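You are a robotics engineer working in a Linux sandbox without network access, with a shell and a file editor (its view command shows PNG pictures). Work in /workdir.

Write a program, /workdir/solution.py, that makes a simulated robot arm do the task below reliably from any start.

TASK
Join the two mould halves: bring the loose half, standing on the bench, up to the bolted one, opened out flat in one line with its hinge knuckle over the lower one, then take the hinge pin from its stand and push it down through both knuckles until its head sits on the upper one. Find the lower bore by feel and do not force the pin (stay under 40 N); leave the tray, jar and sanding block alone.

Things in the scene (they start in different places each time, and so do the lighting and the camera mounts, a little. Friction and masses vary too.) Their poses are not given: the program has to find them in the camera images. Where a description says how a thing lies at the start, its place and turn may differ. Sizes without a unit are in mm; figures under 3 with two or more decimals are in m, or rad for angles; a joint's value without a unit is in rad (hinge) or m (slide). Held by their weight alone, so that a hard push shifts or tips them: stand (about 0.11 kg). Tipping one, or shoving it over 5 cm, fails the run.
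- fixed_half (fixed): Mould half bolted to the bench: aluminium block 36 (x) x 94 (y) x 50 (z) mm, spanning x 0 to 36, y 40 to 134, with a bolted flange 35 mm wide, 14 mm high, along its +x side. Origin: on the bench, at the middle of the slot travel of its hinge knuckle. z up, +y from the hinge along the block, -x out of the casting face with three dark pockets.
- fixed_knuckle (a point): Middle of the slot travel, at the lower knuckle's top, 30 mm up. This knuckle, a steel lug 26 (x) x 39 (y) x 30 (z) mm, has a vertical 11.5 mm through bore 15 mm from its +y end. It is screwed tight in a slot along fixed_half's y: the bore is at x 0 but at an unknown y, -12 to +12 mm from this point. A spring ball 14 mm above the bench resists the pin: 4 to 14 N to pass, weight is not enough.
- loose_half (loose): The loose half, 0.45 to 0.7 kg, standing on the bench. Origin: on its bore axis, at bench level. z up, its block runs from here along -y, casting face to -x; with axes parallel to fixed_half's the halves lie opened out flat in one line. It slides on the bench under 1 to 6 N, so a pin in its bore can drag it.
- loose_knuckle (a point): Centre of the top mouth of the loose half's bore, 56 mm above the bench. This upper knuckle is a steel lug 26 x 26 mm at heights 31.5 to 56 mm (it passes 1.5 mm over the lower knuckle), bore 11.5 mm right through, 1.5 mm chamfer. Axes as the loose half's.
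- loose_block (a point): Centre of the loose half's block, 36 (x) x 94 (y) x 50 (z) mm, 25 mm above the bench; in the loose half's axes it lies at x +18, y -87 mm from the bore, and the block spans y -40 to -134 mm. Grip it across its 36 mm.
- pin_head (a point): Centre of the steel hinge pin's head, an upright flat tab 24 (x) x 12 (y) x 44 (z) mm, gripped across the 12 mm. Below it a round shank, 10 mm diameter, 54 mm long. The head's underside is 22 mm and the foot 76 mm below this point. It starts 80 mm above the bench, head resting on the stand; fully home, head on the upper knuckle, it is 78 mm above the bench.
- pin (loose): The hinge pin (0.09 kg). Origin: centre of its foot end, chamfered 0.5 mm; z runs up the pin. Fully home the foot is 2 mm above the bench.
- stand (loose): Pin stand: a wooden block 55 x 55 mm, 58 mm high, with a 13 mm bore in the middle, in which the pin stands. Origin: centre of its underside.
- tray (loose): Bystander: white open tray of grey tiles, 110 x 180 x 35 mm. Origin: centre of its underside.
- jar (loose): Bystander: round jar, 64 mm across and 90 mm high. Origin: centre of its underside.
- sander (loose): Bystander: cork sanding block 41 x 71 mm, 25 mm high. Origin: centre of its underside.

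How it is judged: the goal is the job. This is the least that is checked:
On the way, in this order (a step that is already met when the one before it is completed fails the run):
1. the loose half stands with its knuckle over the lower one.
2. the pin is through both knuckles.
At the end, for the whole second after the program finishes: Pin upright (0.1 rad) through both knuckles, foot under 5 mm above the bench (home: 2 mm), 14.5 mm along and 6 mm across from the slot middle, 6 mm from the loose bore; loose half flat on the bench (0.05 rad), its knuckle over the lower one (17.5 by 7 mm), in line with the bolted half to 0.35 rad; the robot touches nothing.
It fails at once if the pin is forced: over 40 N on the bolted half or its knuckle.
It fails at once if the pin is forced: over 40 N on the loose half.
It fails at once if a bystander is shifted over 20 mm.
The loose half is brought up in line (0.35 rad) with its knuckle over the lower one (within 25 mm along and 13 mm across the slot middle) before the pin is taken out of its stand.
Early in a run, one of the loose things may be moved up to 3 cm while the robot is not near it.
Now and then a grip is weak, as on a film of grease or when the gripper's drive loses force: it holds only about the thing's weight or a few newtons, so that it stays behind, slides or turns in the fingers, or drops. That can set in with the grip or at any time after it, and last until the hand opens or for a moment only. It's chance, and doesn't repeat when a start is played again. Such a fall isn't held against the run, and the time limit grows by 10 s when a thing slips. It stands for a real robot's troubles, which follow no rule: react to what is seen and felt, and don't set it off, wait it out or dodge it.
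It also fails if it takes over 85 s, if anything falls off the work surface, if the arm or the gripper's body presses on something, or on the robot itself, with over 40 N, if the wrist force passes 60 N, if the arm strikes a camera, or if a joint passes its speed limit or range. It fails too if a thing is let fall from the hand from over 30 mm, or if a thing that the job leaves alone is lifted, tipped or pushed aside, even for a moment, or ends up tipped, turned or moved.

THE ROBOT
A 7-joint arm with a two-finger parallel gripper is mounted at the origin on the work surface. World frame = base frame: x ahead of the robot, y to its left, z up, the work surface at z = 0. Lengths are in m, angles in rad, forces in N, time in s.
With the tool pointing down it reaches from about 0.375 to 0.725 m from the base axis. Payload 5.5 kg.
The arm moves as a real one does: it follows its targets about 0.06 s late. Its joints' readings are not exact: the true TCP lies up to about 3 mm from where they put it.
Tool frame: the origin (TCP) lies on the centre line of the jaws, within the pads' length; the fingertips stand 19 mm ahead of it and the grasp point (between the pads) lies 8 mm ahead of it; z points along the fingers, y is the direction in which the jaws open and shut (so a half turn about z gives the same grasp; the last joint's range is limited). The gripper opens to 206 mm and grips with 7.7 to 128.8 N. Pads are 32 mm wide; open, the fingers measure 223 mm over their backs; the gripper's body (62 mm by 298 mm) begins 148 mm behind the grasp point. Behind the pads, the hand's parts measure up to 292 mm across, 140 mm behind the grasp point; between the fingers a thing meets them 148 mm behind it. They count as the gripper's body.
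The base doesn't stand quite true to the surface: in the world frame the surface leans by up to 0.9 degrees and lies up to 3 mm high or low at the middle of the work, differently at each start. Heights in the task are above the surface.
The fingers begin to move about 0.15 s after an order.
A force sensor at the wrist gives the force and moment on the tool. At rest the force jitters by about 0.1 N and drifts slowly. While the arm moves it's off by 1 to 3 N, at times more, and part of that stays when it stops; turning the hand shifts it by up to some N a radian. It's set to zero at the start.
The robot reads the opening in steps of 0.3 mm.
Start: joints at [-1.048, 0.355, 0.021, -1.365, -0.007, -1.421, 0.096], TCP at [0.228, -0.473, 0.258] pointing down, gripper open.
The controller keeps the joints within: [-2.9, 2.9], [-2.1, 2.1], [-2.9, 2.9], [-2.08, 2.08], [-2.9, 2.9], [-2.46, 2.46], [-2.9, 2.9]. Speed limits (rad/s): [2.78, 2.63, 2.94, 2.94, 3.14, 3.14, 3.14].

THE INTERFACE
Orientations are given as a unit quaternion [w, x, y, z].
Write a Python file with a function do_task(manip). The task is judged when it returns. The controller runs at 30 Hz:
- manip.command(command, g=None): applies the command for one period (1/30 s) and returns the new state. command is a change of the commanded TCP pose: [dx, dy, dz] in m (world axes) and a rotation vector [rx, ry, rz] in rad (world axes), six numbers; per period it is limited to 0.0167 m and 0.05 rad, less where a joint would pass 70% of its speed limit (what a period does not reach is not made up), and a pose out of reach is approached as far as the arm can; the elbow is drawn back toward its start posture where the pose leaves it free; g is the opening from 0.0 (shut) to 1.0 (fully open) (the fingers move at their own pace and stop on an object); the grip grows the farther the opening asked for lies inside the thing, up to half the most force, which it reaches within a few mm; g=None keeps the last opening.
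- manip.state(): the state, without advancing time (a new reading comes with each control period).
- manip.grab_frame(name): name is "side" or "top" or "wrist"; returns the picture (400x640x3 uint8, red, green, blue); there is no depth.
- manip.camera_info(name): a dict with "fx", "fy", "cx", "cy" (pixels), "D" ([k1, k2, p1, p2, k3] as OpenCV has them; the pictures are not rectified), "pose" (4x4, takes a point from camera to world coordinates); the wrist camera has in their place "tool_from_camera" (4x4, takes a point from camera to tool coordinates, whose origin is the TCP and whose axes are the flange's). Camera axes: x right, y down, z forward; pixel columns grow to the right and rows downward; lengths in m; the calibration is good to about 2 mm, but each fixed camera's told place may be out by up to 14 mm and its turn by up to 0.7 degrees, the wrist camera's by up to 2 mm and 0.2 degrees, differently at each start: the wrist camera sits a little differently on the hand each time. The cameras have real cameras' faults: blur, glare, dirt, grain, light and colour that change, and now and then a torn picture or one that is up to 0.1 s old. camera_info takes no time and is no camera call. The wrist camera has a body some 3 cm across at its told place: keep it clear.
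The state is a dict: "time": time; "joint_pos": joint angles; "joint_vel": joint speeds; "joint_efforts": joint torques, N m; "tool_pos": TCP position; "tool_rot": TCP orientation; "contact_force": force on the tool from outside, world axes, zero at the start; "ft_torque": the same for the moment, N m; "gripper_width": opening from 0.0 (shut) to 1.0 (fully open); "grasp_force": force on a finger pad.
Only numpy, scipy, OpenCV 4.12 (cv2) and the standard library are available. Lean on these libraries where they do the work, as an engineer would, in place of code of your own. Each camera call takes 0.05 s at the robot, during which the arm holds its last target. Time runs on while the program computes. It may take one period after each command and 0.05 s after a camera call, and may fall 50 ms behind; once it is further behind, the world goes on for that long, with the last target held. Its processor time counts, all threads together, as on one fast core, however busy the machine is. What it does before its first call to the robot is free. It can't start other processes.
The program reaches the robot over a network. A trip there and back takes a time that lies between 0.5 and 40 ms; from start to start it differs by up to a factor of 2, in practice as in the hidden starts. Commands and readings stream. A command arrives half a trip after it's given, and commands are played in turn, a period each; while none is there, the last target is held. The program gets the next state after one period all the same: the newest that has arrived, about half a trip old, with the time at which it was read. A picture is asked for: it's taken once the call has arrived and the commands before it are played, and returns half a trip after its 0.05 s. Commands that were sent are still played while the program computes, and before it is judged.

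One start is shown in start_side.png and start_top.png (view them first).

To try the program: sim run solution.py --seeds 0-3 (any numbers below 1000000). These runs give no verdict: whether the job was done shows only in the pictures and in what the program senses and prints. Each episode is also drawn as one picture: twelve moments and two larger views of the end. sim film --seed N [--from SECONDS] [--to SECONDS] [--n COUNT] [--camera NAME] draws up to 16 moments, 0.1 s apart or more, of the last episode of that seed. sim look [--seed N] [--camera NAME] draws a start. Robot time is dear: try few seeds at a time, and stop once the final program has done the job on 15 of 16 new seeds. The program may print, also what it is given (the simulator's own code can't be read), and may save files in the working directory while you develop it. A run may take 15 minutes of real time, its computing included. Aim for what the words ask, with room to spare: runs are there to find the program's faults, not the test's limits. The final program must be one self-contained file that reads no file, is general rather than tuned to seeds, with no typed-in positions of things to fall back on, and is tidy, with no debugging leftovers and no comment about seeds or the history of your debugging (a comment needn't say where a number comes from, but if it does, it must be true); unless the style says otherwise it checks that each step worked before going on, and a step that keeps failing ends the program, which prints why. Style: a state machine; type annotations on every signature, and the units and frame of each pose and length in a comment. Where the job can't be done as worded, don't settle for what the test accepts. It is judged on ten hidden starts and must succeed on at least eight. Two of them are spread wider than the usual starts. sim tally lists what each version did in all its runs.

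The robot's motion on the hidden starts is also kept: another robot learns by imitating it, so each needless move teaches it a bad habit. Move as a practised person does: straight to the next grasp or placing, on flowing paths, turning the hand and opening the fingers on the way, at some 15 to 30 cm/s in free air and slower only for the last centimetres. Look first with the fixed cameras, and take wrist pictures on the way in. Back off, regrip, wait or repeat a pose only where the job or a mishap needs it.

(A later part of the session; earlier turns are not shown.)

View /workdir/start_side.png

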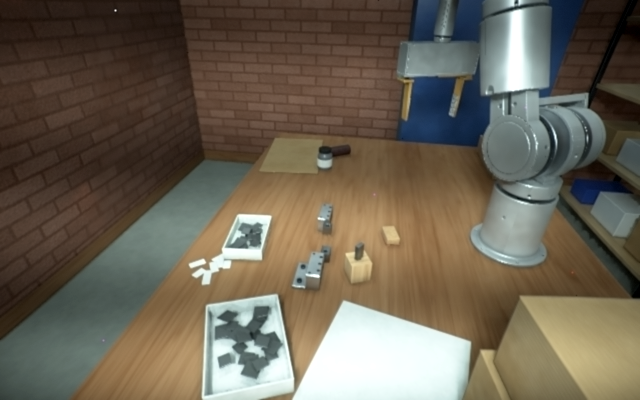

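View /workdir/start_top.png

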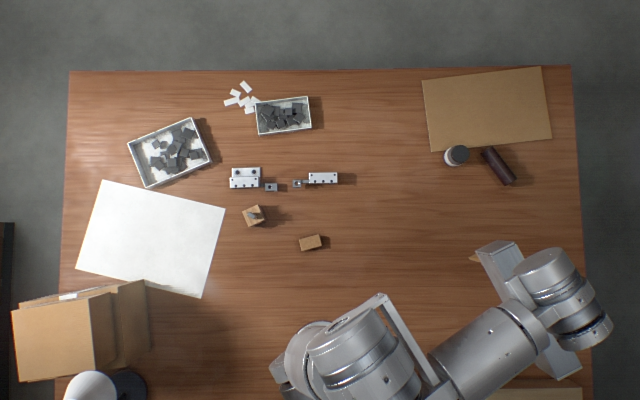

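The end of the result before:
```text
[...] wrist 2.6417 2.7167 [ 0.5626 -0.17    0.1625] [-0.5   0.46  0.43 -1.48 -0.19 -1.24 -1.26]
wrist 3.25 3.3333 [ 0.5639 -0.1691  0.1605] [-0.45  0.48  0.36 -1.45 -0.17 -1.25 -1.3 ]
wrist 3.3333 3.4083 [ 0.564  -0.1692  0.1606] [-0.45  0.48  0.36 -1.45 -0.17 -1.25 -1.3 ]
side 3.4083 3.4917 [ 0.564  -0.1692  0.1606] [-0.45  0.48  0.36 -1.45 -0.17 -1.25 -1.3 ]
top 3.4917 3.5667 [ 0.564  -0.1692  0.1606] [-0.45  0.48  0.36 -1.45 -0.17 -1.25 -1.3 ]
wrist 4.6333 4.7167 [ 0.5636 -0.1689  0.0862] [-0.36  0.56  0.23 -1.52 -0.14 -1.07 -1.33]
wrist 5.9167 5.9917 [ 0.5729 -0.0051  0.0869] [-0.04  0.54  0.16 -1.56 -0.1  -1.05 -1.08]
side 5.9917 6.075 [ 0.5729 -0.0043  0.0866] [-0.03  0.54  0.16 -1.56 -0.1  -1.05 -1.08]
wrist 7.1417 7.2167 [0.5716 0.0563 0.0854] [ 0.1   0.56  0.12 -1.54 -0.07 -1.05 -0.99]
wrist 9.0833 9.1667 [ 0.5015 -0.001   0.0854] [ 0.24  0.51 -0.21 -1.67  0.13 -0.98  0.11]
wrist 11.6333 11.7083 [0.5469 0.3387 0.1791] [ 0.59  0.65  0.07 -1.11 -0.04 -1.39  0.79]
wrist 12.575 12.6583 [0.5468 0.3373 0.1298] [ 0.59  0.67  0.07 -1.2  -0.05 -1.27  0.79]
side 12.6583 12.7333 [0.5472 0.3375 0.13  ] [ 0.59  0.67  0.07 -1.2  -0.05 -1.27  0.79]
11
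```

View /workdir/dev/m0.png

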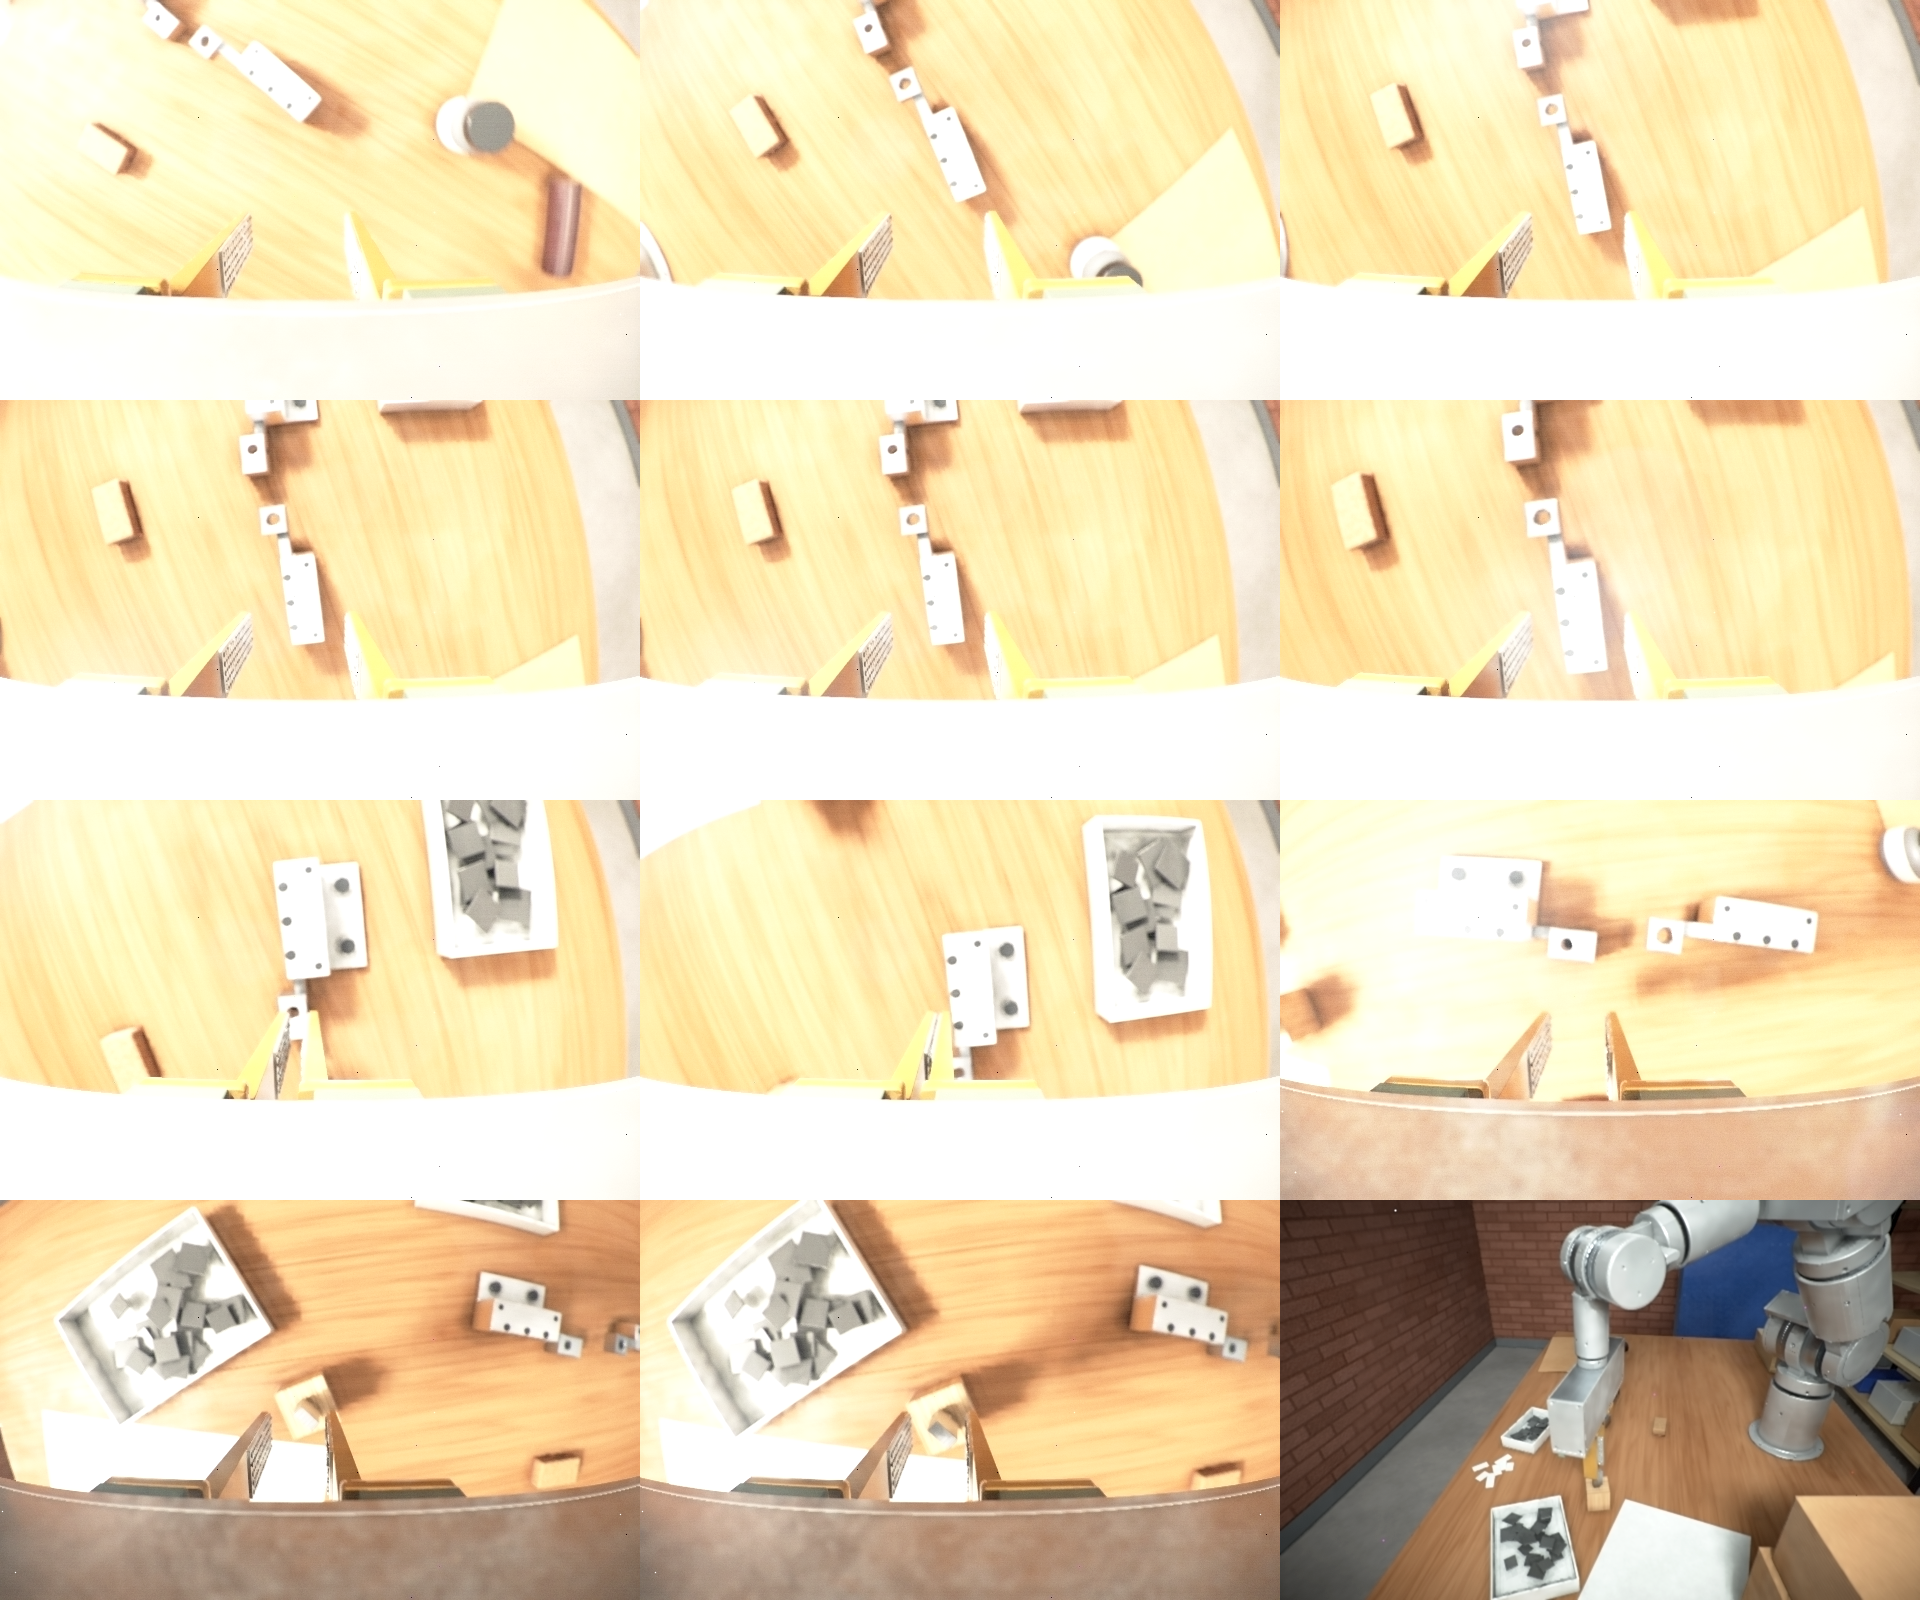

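```bash
cd /workdir; python3 - <<'E'
import pickle,cv2,numpy as np
infos,fr,log=pickle.load(open('/workdir/dev/data/p1.pkl','rb'))
w=[f[1][...,::-1] for f in fr if f[0]=='wrist']
def c(i,x,y,s=150,k=4): return cv2.resize(w[i][y:y+s,x:x+s],None,fx=600/s,fy=600/s,interpolation=cv2.INTER_CUBIC)
cv2.imwrite('/workdir/dev/m0.png',np.vstack([np.hstack([c(5,190,0),c(5,190,90,200),c(6,220,50,200)]),np.hstack([c(9,255,160,100),c(10,255,165,100),c(9,460,50,150)])]))
np.set_printoptions(precision=2,suppress=True,linewidth=200)
from scipy.spatial.transform import Rotation as R
for p,y,s in log[::6]:
    q=s['tool_rot'];r=R.from_quat([q[1],q[2],q[3],q[0]])
    e=(r*(R.from_euler('z',y)*R.from_euler('x',np.pi)).inv()).as_rotvec()
    print('%.3f'%s['time'],(s['tool_pos']-p)*1e3,e*1e3,s['contact_force'],s['ft_torque'],'%.1f'%(s['gripper_width']*206),'%.1f'%s['grasp_force'])
E
```

View /workdir/dev/m0.png

View /workdir/pics/film_2_0.png

```text
0.183 [-0.01 -0.01 -0.  ] [ 0.89  0.37 -0.  ] [0.1  0.14 0.01] [ 0.01 -0.    0.01] 206.0 0.0
0.383 [-2.14 -1.87  0.57] [  0.97   0.44 -13.46] [-0.09 -0.22  0.42] [-0.03  0.   -0.  ] 199.0 0.0
0.583 [-7.47 -5.9   1.06] [  1.71  -0.27 -44.92] [-2.31 -0.34 -0.67] [-0.07  0.11 -0.02] 150.9 0.0
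0.783 [-10.52  -9.14   2.81] [  0.97  -0.77 -74.32] [-2.75 -0.28  0.33] [-0.05  0.1  -0.  ] 99.5 0.0
0.983 [-15.23 -13.15   4.18] [   0.98   -0.62 -107.45] [-3.71 -1.24 -0.85] [-0.06  0.14 -0.  ] 72.8 0.0
1.183 [-18.79 -15.85   5.19] [   1.43   -0.37 -134.99] [-3.78 -1.52  0.2 ] [-0.07  0.19  0.02] 72.2 0.0
1.383 [-20.72 -17.22   5.95] [   1.53   -0.28 -184.91] [-4.84 -0.15 -0.08] [-0.07  0.21  0.03] 72.2 0.0
1.583 [-20.02 -17.59   9.66] [  -2.56   -5.65 -245.37] [-6.42 -1.86  0.84] [-0.1   0.22  0.05] 72.2 0.0
1.783 [-20.06 -14.66   7.69] [  -0.8    -1.52 -282.77] [-8.78 -3.48 -0.93] [-0.12  0.23  0.08] 72.2 0.0
2.058 [-19.93 -14.96   6.51] [  -2.44    1.64 -277.72] [-9.16 -8.89  1.02] [-0.54  0.5   0.07] 72.2 0.0
2.342 [-3.23  0.24  2.06] [   2.43   -1.51 -192.42] [-3.04 -4.27 -1.01] [ 0.03 -0.12  0.12] 72.2 0.0
2.542 [-7.5  -7.98  3.68] [  -1.99   -3.87 -212.07] [-7.48 -8.96  0.03] [-0.33  0.2   0.1 ] 72.2 0.0
2.817 [0.62 1.38 1.6 ] [   2.78   -4.73 -172.32] [-5.74 -8.52 -0.16] [-0.28  0.22  0.1 ] 72.2 0.0
3.017 [ 0.26 -3.09  1.2 ] [  -4.39   -2.07 -164.89] [ -6.03 -10.14   0.34] [-0.4   0.18  0.1 ] 72.2 0.0
3.217 [ 0.12 -1.31  0.64] [  -1.     -0.73 -165.41] [-5.89 -9.22  0.12] [-0.34  0.2   0.11] 72.2 0.0
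3.733 [-0.29  0.64  4.62] [   2.44    0.9  -164.15] [-5.29 -8.41  0.5 ] [-0.27  0.12  0.1 ] 72.2 0.0
3.933 [ 3.53 -2.24 17.31] [  -0.27   -7.15 -168.19] [-5.55 -9.1   0.81] [-0.38  0.11  0.1 ] 72.2 0.0
4.133 [-0.28 -0.73 12.4 ] [   0.83    1.34 -166.5 ] [ -5.99 -10.81  -0.85] [-0.32  0.21  0.1 ] 72.2 0.0
4.333 [-1.57 -0.21  0.43] [   1.62    4.73 -166.03] [-6.44 -8.98 -1.75] [-0.34  0.22  0.11] 72.2 0.0
4.533 [-2.29  0.27 -0.91] [   1.55    4.42 -165.32] [-6.28 -8.7  -0.53] [-0.32  0.23  0.11] 72.2 0.0
4.817 [ 0.44 -3.29  1.37] [   0.14   -1.84 -165.83] [-5.84 -9.65 -0.2 ] [-0.4   0.19  0.1 ] 72.2 0.0
5.017 [  1.36 -29.44  -0.14] [   0.76   -2.86 -174.41] [ -4.94 -13.68  -0.17] [-0.76  0.15  0.09] 50.3 0.0
5.217 [ -1.11 -33.42  -2.53] [   1.6     3.24 -171.21] [ -4.84 -10.34  -0.17] [-0.34  0.21  0.1 ] 13.9 0.0
5.417 [-0.32 -6.21 -1.94] [   2.69    2.89 -155.93] [-5.64 -4.73 -1.1 ] [0.05 0.12 0.11] 12.3 0.0
5.617 [-0.65  3.32 -1.11] [   1.29    1.82 -158.98] [-6.53 -9.18  0.05] [-0.39  0.23  0.11] 12.3 0.0
5.817 [ 0.96 -2.77  0.95] [   0.73   -2.68 -170.77] [-5.74 -9.01  0.01] [-0.34  0.2   0.09] 12.3 0.0
6.175 [ 1.25 -2.33  1.08] [   1.18   -3.25 -167.61] [-6.1  -9.29  0.26] [-0.37  0.2   0.1 ] 12.3 0.0
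6.375 [  1.04 -10.54   0.44] [   1.17   -2.35 -167.79] [ -5.6 -10.6  -0.4] [-0.5   0.21  0.1 ] 1.3 0.0
6.575 [  0.42 -10.6    0.43] [   1.35   -1.   -165.09] [-6.71 -9.36 -0.11] [-0.33  0.2   0.1 ] 0.5 0.0
6.775 [ 0.25 -0.82  0.45] [   1.9    -0.75 -160.11] [-6.15 -7.93 -0.09] [-0.18  0.21  0.1 ] 0.5 0.0
6.975 [0.19 0.71 0.37] [   1.03   -0.4  -164.88] [-5.91 -8.99  0.09] [-0.35  0.19  0.11] 0.5 0.0
7.250 [ 0.28 -1.66  0.45] [   0.68   -0.39 -168.85] [-6.09 -8.93 -0.3 ] [-0.35  0.19  0.09] 0.5 0.0
7.450 [1.22 0.84 0.37] [   1.58    0.28 -141.65] [-5.75 -8.31  0.05] [-0.3   0.17  0.11] 7.5 0.0
7.650 [4.07 2.92 0.94] [  0.83   2.6  -95.15] [-6.7  -8.64  0.16] [-0.3   0.19  0.12] 39.9 0.0
7.850 [ 5.15  4.79 -1.79] [  0.06   7.42 -52.41] [-5.98 -6.87 -0.03] [-0.25  0.19  0.1 ] 41.2 0.0
8.050 [ 5.62  5.2  -1.74] [ -0.86   7.66 -24.84] [-7.18 -4.95 -0.8 ] [-0.22  0.21  0.09] 41.2 0.0
8.250 [ 4.58  4.53 -1.48] [ -1.25   7.64 -17.59] [-6.47 -4.66  0.  ] [-0.16  0.23  0.06] 41.2 0.0
8.450 [ 2.3   2.31 -1.33] [ -2.38   7.68 -57.01] [-7.19 -2.89  0.43] [-0.13  0.22  0.04] 41.2 0.0
8.650 [-0.27  0.13 -1.3 ] [  -2.94    7.75 -105.59] [-5.81 -3.2  -0.64] [-0.1   0.21  0.03] 41.2 0.0
8.850 [-0.82 -0.22 -0.56] [  -1.83    3.47 -134.49] [-5.5  -1.71 -0.34] [-0.1   0.18  0.04] 41.2 0.0
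9.050 [-0.15  1.58  0.37] [   1.29    0.01 -133.92] [-5.53 -1.83 -0.07] [-0.07  0.18  0.05] 41.2 0.0
9.333 [  0.57  -0.82 -11.12] [  -0.41   -2.34 -136.24] [-2.66 -1.69 -1.74] [-0.09 -0.08  0.05] 41.2 0.0
9.533 [ -6.05  -1.13 -29.14] [  -1.95   10.34 -136.3 ] [-5.61 -1.59 -2.29] [-0.07  0.25  0.04] 41.2 0.0
9.733 [ 3.82 -0.31 -1.78] [   1.65  -12.29 -134.72] [-4.78 -1.65  3.78] [-0.07  0.14  0.04] 41.2 0.0
9.933 [ 1.98 -3.    2.42] [   1.63   -8.19 -135.53] [-5.86 -1.89 -0.56] [-0.13  0.22  0.04] 41.2 0.0
10.133 [ -3.18 -18.79   0.28] [  -0.47   -0.53 -145.41] [-4.77 -3.8  -0.87] [-0.33  0.18  0.04] 41.2 0.0
10.333 [ -6.82 -30.67  -1.17] [  -1.42    3.87 -145.48] [-4.94 -3.52 -0.93] [-0.23  0.2   0.05] 41.2 0.0
10.533 [ -7.25 -36.51  -0.69] [  -1.56    2.97 -142.6 ] [-4.6  -2.75  0.86] [-0.14  0.19  0.04] 41.2 0.0
10.733 [ -6.76 -33.98  -0.64] [  -1.59    2.61 -138.46] [-4.48 -2.3   0.08] [-0.03  0.17  0.04] 41.2 0.0
10.933 [ -4.77 -23.94  -0.83] [  -0.96    1.89 -135.27] [-4.71 -1.45 -0.44] [0.08 0.16 0.04] 41.2 0.0
11.133 [ -2.24 -10.48  -1.24] [  -0.02    1.45 -133.77] [-5.38 -0.52  0.16] [0.12 0.16 0.03] 41.2 0.0
11.333 [-0.49 -1.65 -1.03] [  -0.53    1.05 -134.47] [-5.54 -0.67 -0.19] [0.04 0.16 0.04] 41.2 0.0
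11.533 [-0.37 -1.11 -0.72] [  -1.96    0.37 -134.96] [-5.43 -1.93  0.23] [-0.08  0.17  0.04] 41.2 0.0
11.808 [-1.05  0.98  0.81] [  -1.27    0.75 -131.92] [-5.33 -1.69 -0.1 ] [-0.08  0.18  0.04] 41.2 0.0
12.008 [ 0.78  2.05 16.76] [   3.5    -4.95 -131.98] [-4.7  -2.05  1.4 ] [-0.06  0.11  0.03] 41.2 0.0
12.208 [-2.11  0.84  9.44] [   0.76   -0.2  -130.24] [-5.84 -2.23 -0.83] [-0.06  0.23  0.05] 41.2 0.0
12.408 [-1.62 -1.39 -0.43] [  -3.06    1.71 -132.81] [-5.55 -1.62 -0.22] [-0.08  0.16  0.04] 41.2 0.0
```

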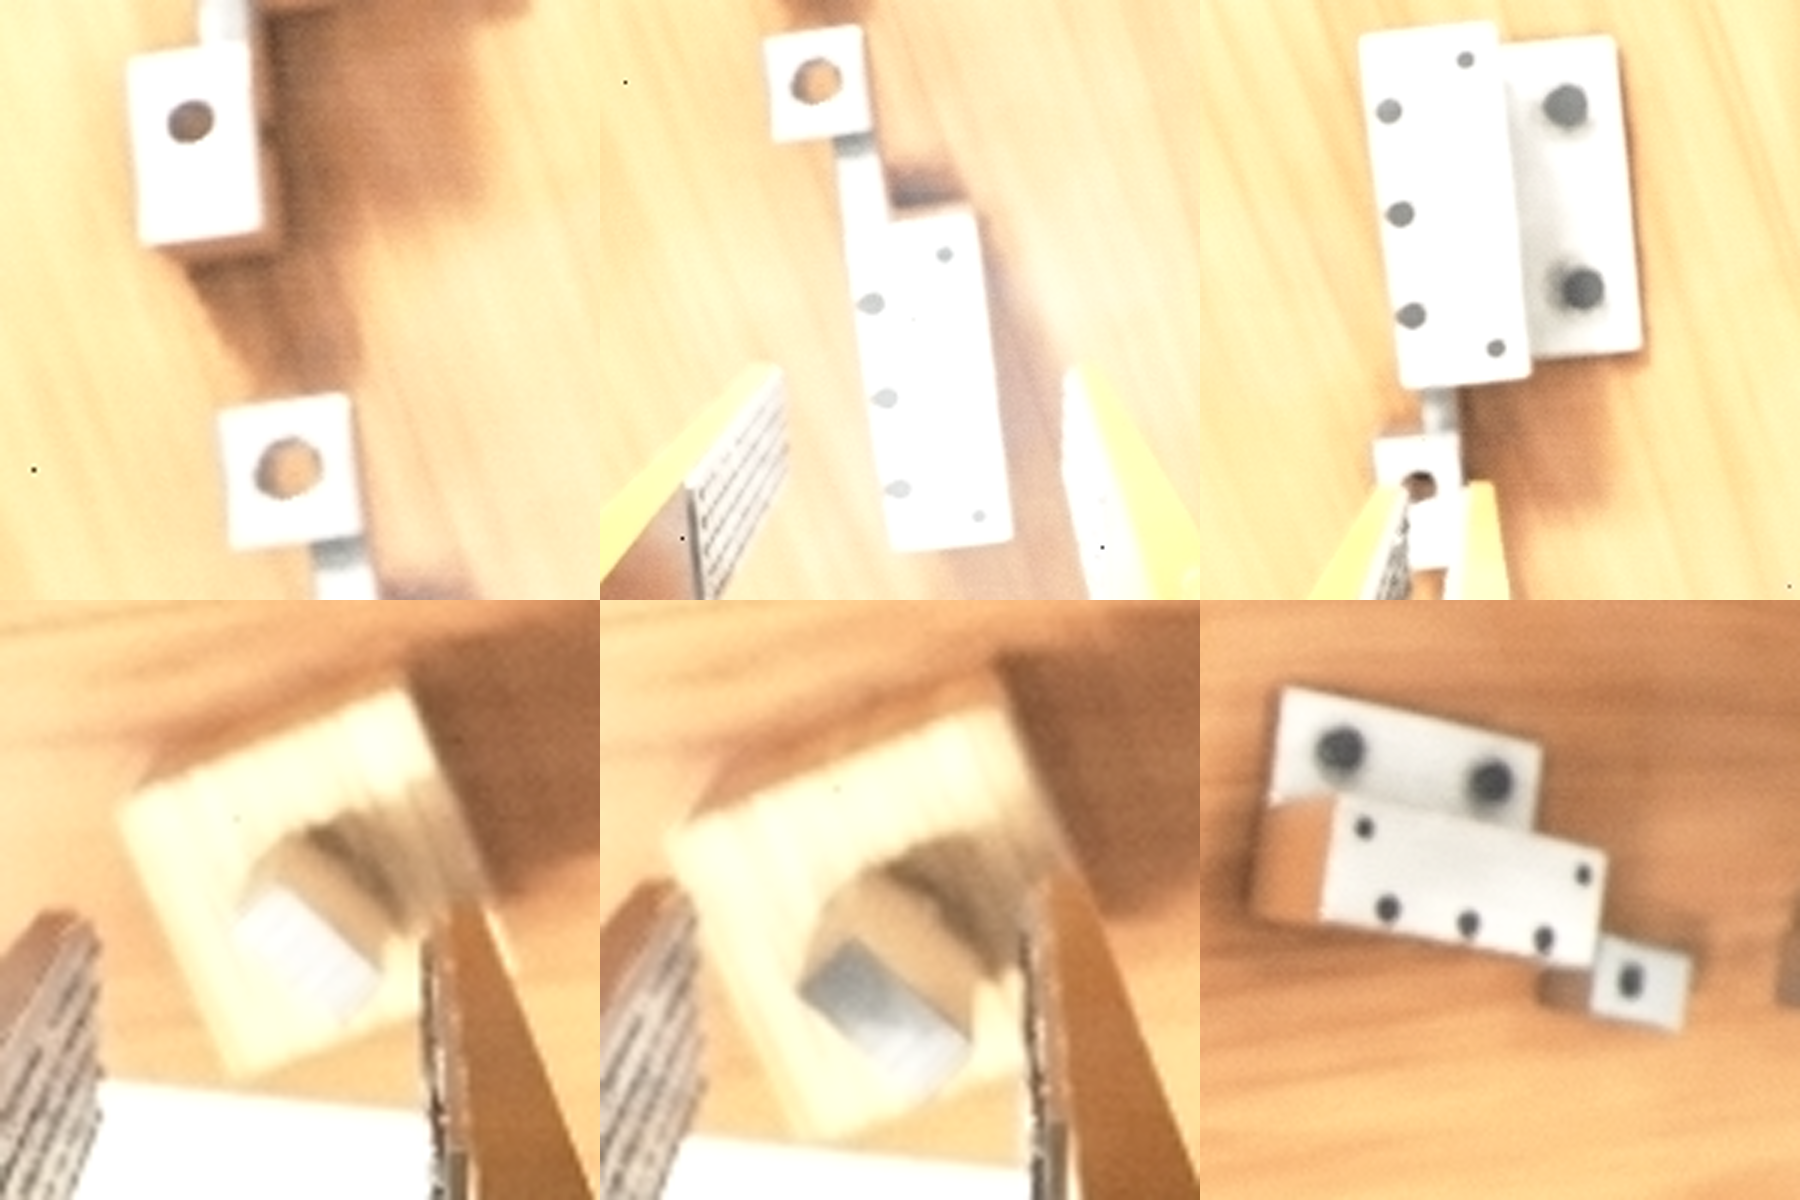

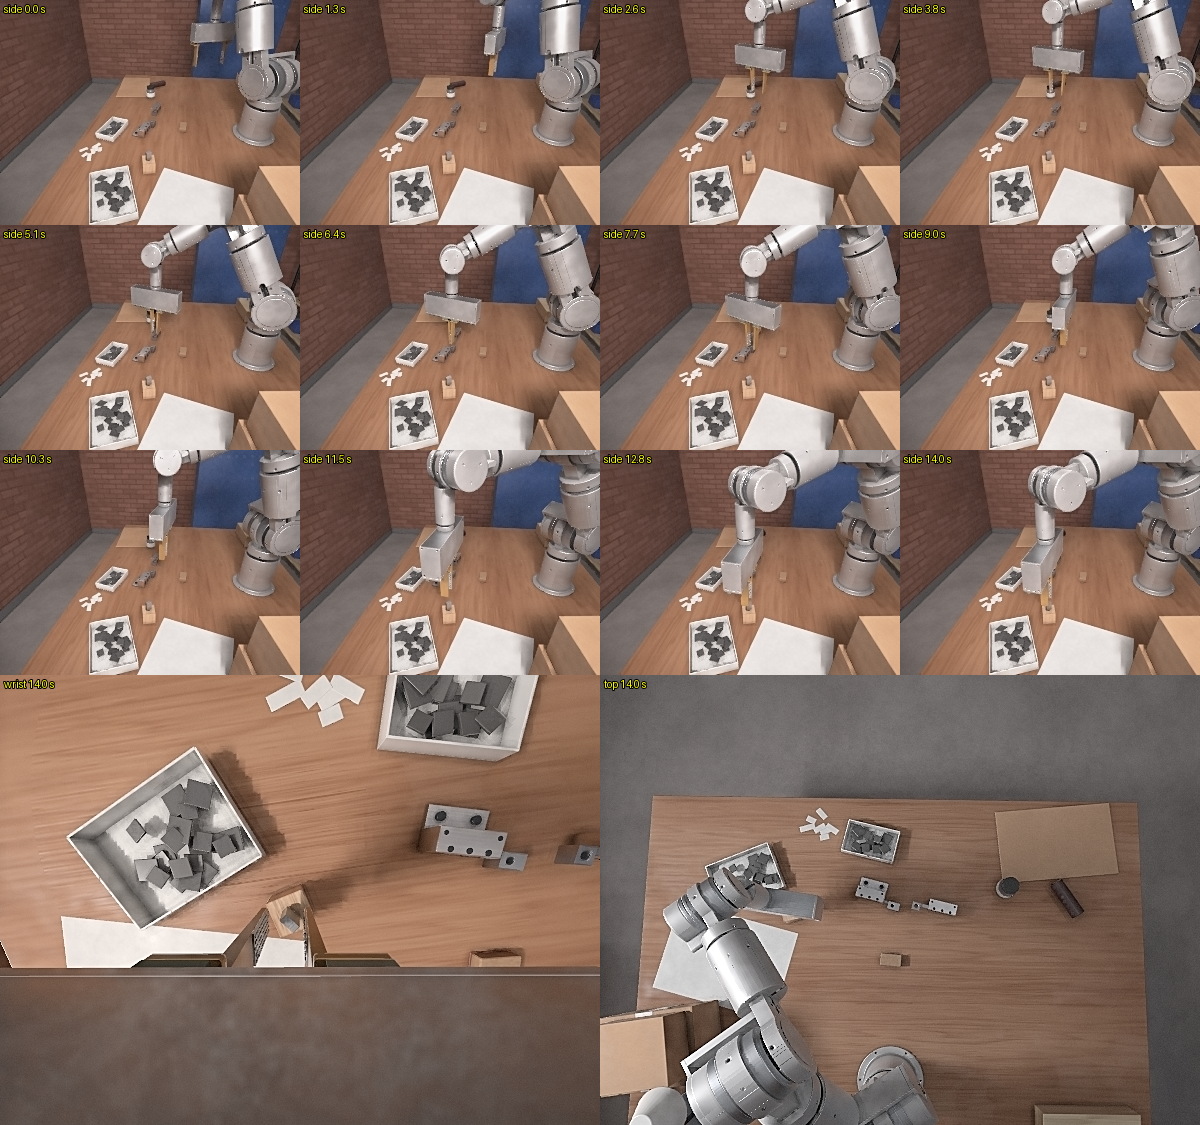

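```bash
cd /workdir/dev; cat > geo.py <<'E'
import pickle,cv2,numpy as np
from scipy.spatial.transform import Rotation as R
from scipy.optimize import least_squares
infos,fr,log=pickle.load(open('/workdir/dev/data/p1.pkl','rb'))
W=[f for f in fr if f[0]=='wrist']; I=infos['wrist']
K=np.array([[I['fx'],0,I['cx']],[0,I['fy'],I['cy']],[0,0,1]]);D=np.array(I['D'])
def T(s):
    q=s['tool_rot'];M=np.eye(4);M[:3,:3]=R.from_quat([q[1],q[2],q[3],q[0]]).as_matrix();M[:3,3]=s['tool_pos'];return M@I['tool_from_camera']
def proj(M,P):
    c=(P-M[:3,3])@M[:3,:3]; return cv2.projectPoints(c,np.zeros(3),np.zeros(3),K,D)[0][:,0]
def fit(i,P,uv):
    M=T(W[i][2]);P=np.array(P)/1e3
    def w(p,P): return R.from_euler('z',p[3]).apply(P)+p[:3]
    r=least_squares(lambda p:(proj(M,w(p,P))-uv).ravel(),[.57,0,0,0]);print(r.x,r.fun.round(2))
    return lambda P:proj(M,w(r.x,P))
def ortho(i,f,x0,x1,y0,y1,z,k=6):
    X,Y=np.meshgrid(np.arange(x0,x1,1/k),np.arange(y1,y0,-1/k));uv=f(np.c_[X.ravel(),Y.ravel(),np.full(X.size,z)]/1e3).astype('f4').reshape(*X.shape,2)
    o=cv2.remap(W[i][1][...,::-1].copy(),uv,None,cv2.INTER_CUBIC)
    for x in range(x0,x1,10): cv2.line(o,((x-x0)*k,0),((x-x0)*k,9999),(255,0,0) if x else (0,0,255),1)
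    for y in range(y0,y1,10): cv2.line(o,(0,(y1-y)*k),(9999,(y1-y)*k),(255,0,0) if y else (0,0,255),1);cv2.putText(o,str(y),(0,(y1-y)*k),0,.4,0)
    return o
a=lambda x,y,x0,y0,s:((x+.5)/s-.5+x0,(y+.5)/s-.5+y0)
f=fit(5,[(-13,13,56),(13,13,56),(-13,-13,56),(36,-40,50),(36,-134,50),(0,-134,50)],np.array([a(x-600,y,190,90,3) for x,y in[(765,40),(861,26),(775,143),(974,209),(1013,539),(892,552)]]))
o1=ortho(5,f,-20,80,-140,20,50)
f=fit(6,[(0,134,50),(36,134,50),(0,40,50),(36,40,50),(71,134,14),(71,40,14)],np.array([a(x-1200,y,220,50,3) for x,y in[(1360,35),(1495,21),(1403,388),(1530,377),(1615,36),(1641,349)]]))
o2=ortho(6,f,-20,80,-20,140,50);o3=ortho(6,f,-20,80,-20,140,20)
cv2.imwrite('m0.png',np.hstack([o1,o2,o3]))
E
python3 geo.py
```

View /workdir/dev/m0.png

```text
[ 5.66584656e-01 -7.80130753e-02  1.86540729e-05 -2.19669410e-01] [-1.05  0.01 -0.02  0.05  0.33 -1.31  0.41  2.13  0.58 -0.5  -0.22 -0.47]
[ 0.5662134  -0.00583001  0.0009712  -0.24374921] [-0.3   0.6   0.66  0.24 -1.31  0.16  0.59 -0.58  0.09 -0.13  0.32 -0.33]
```

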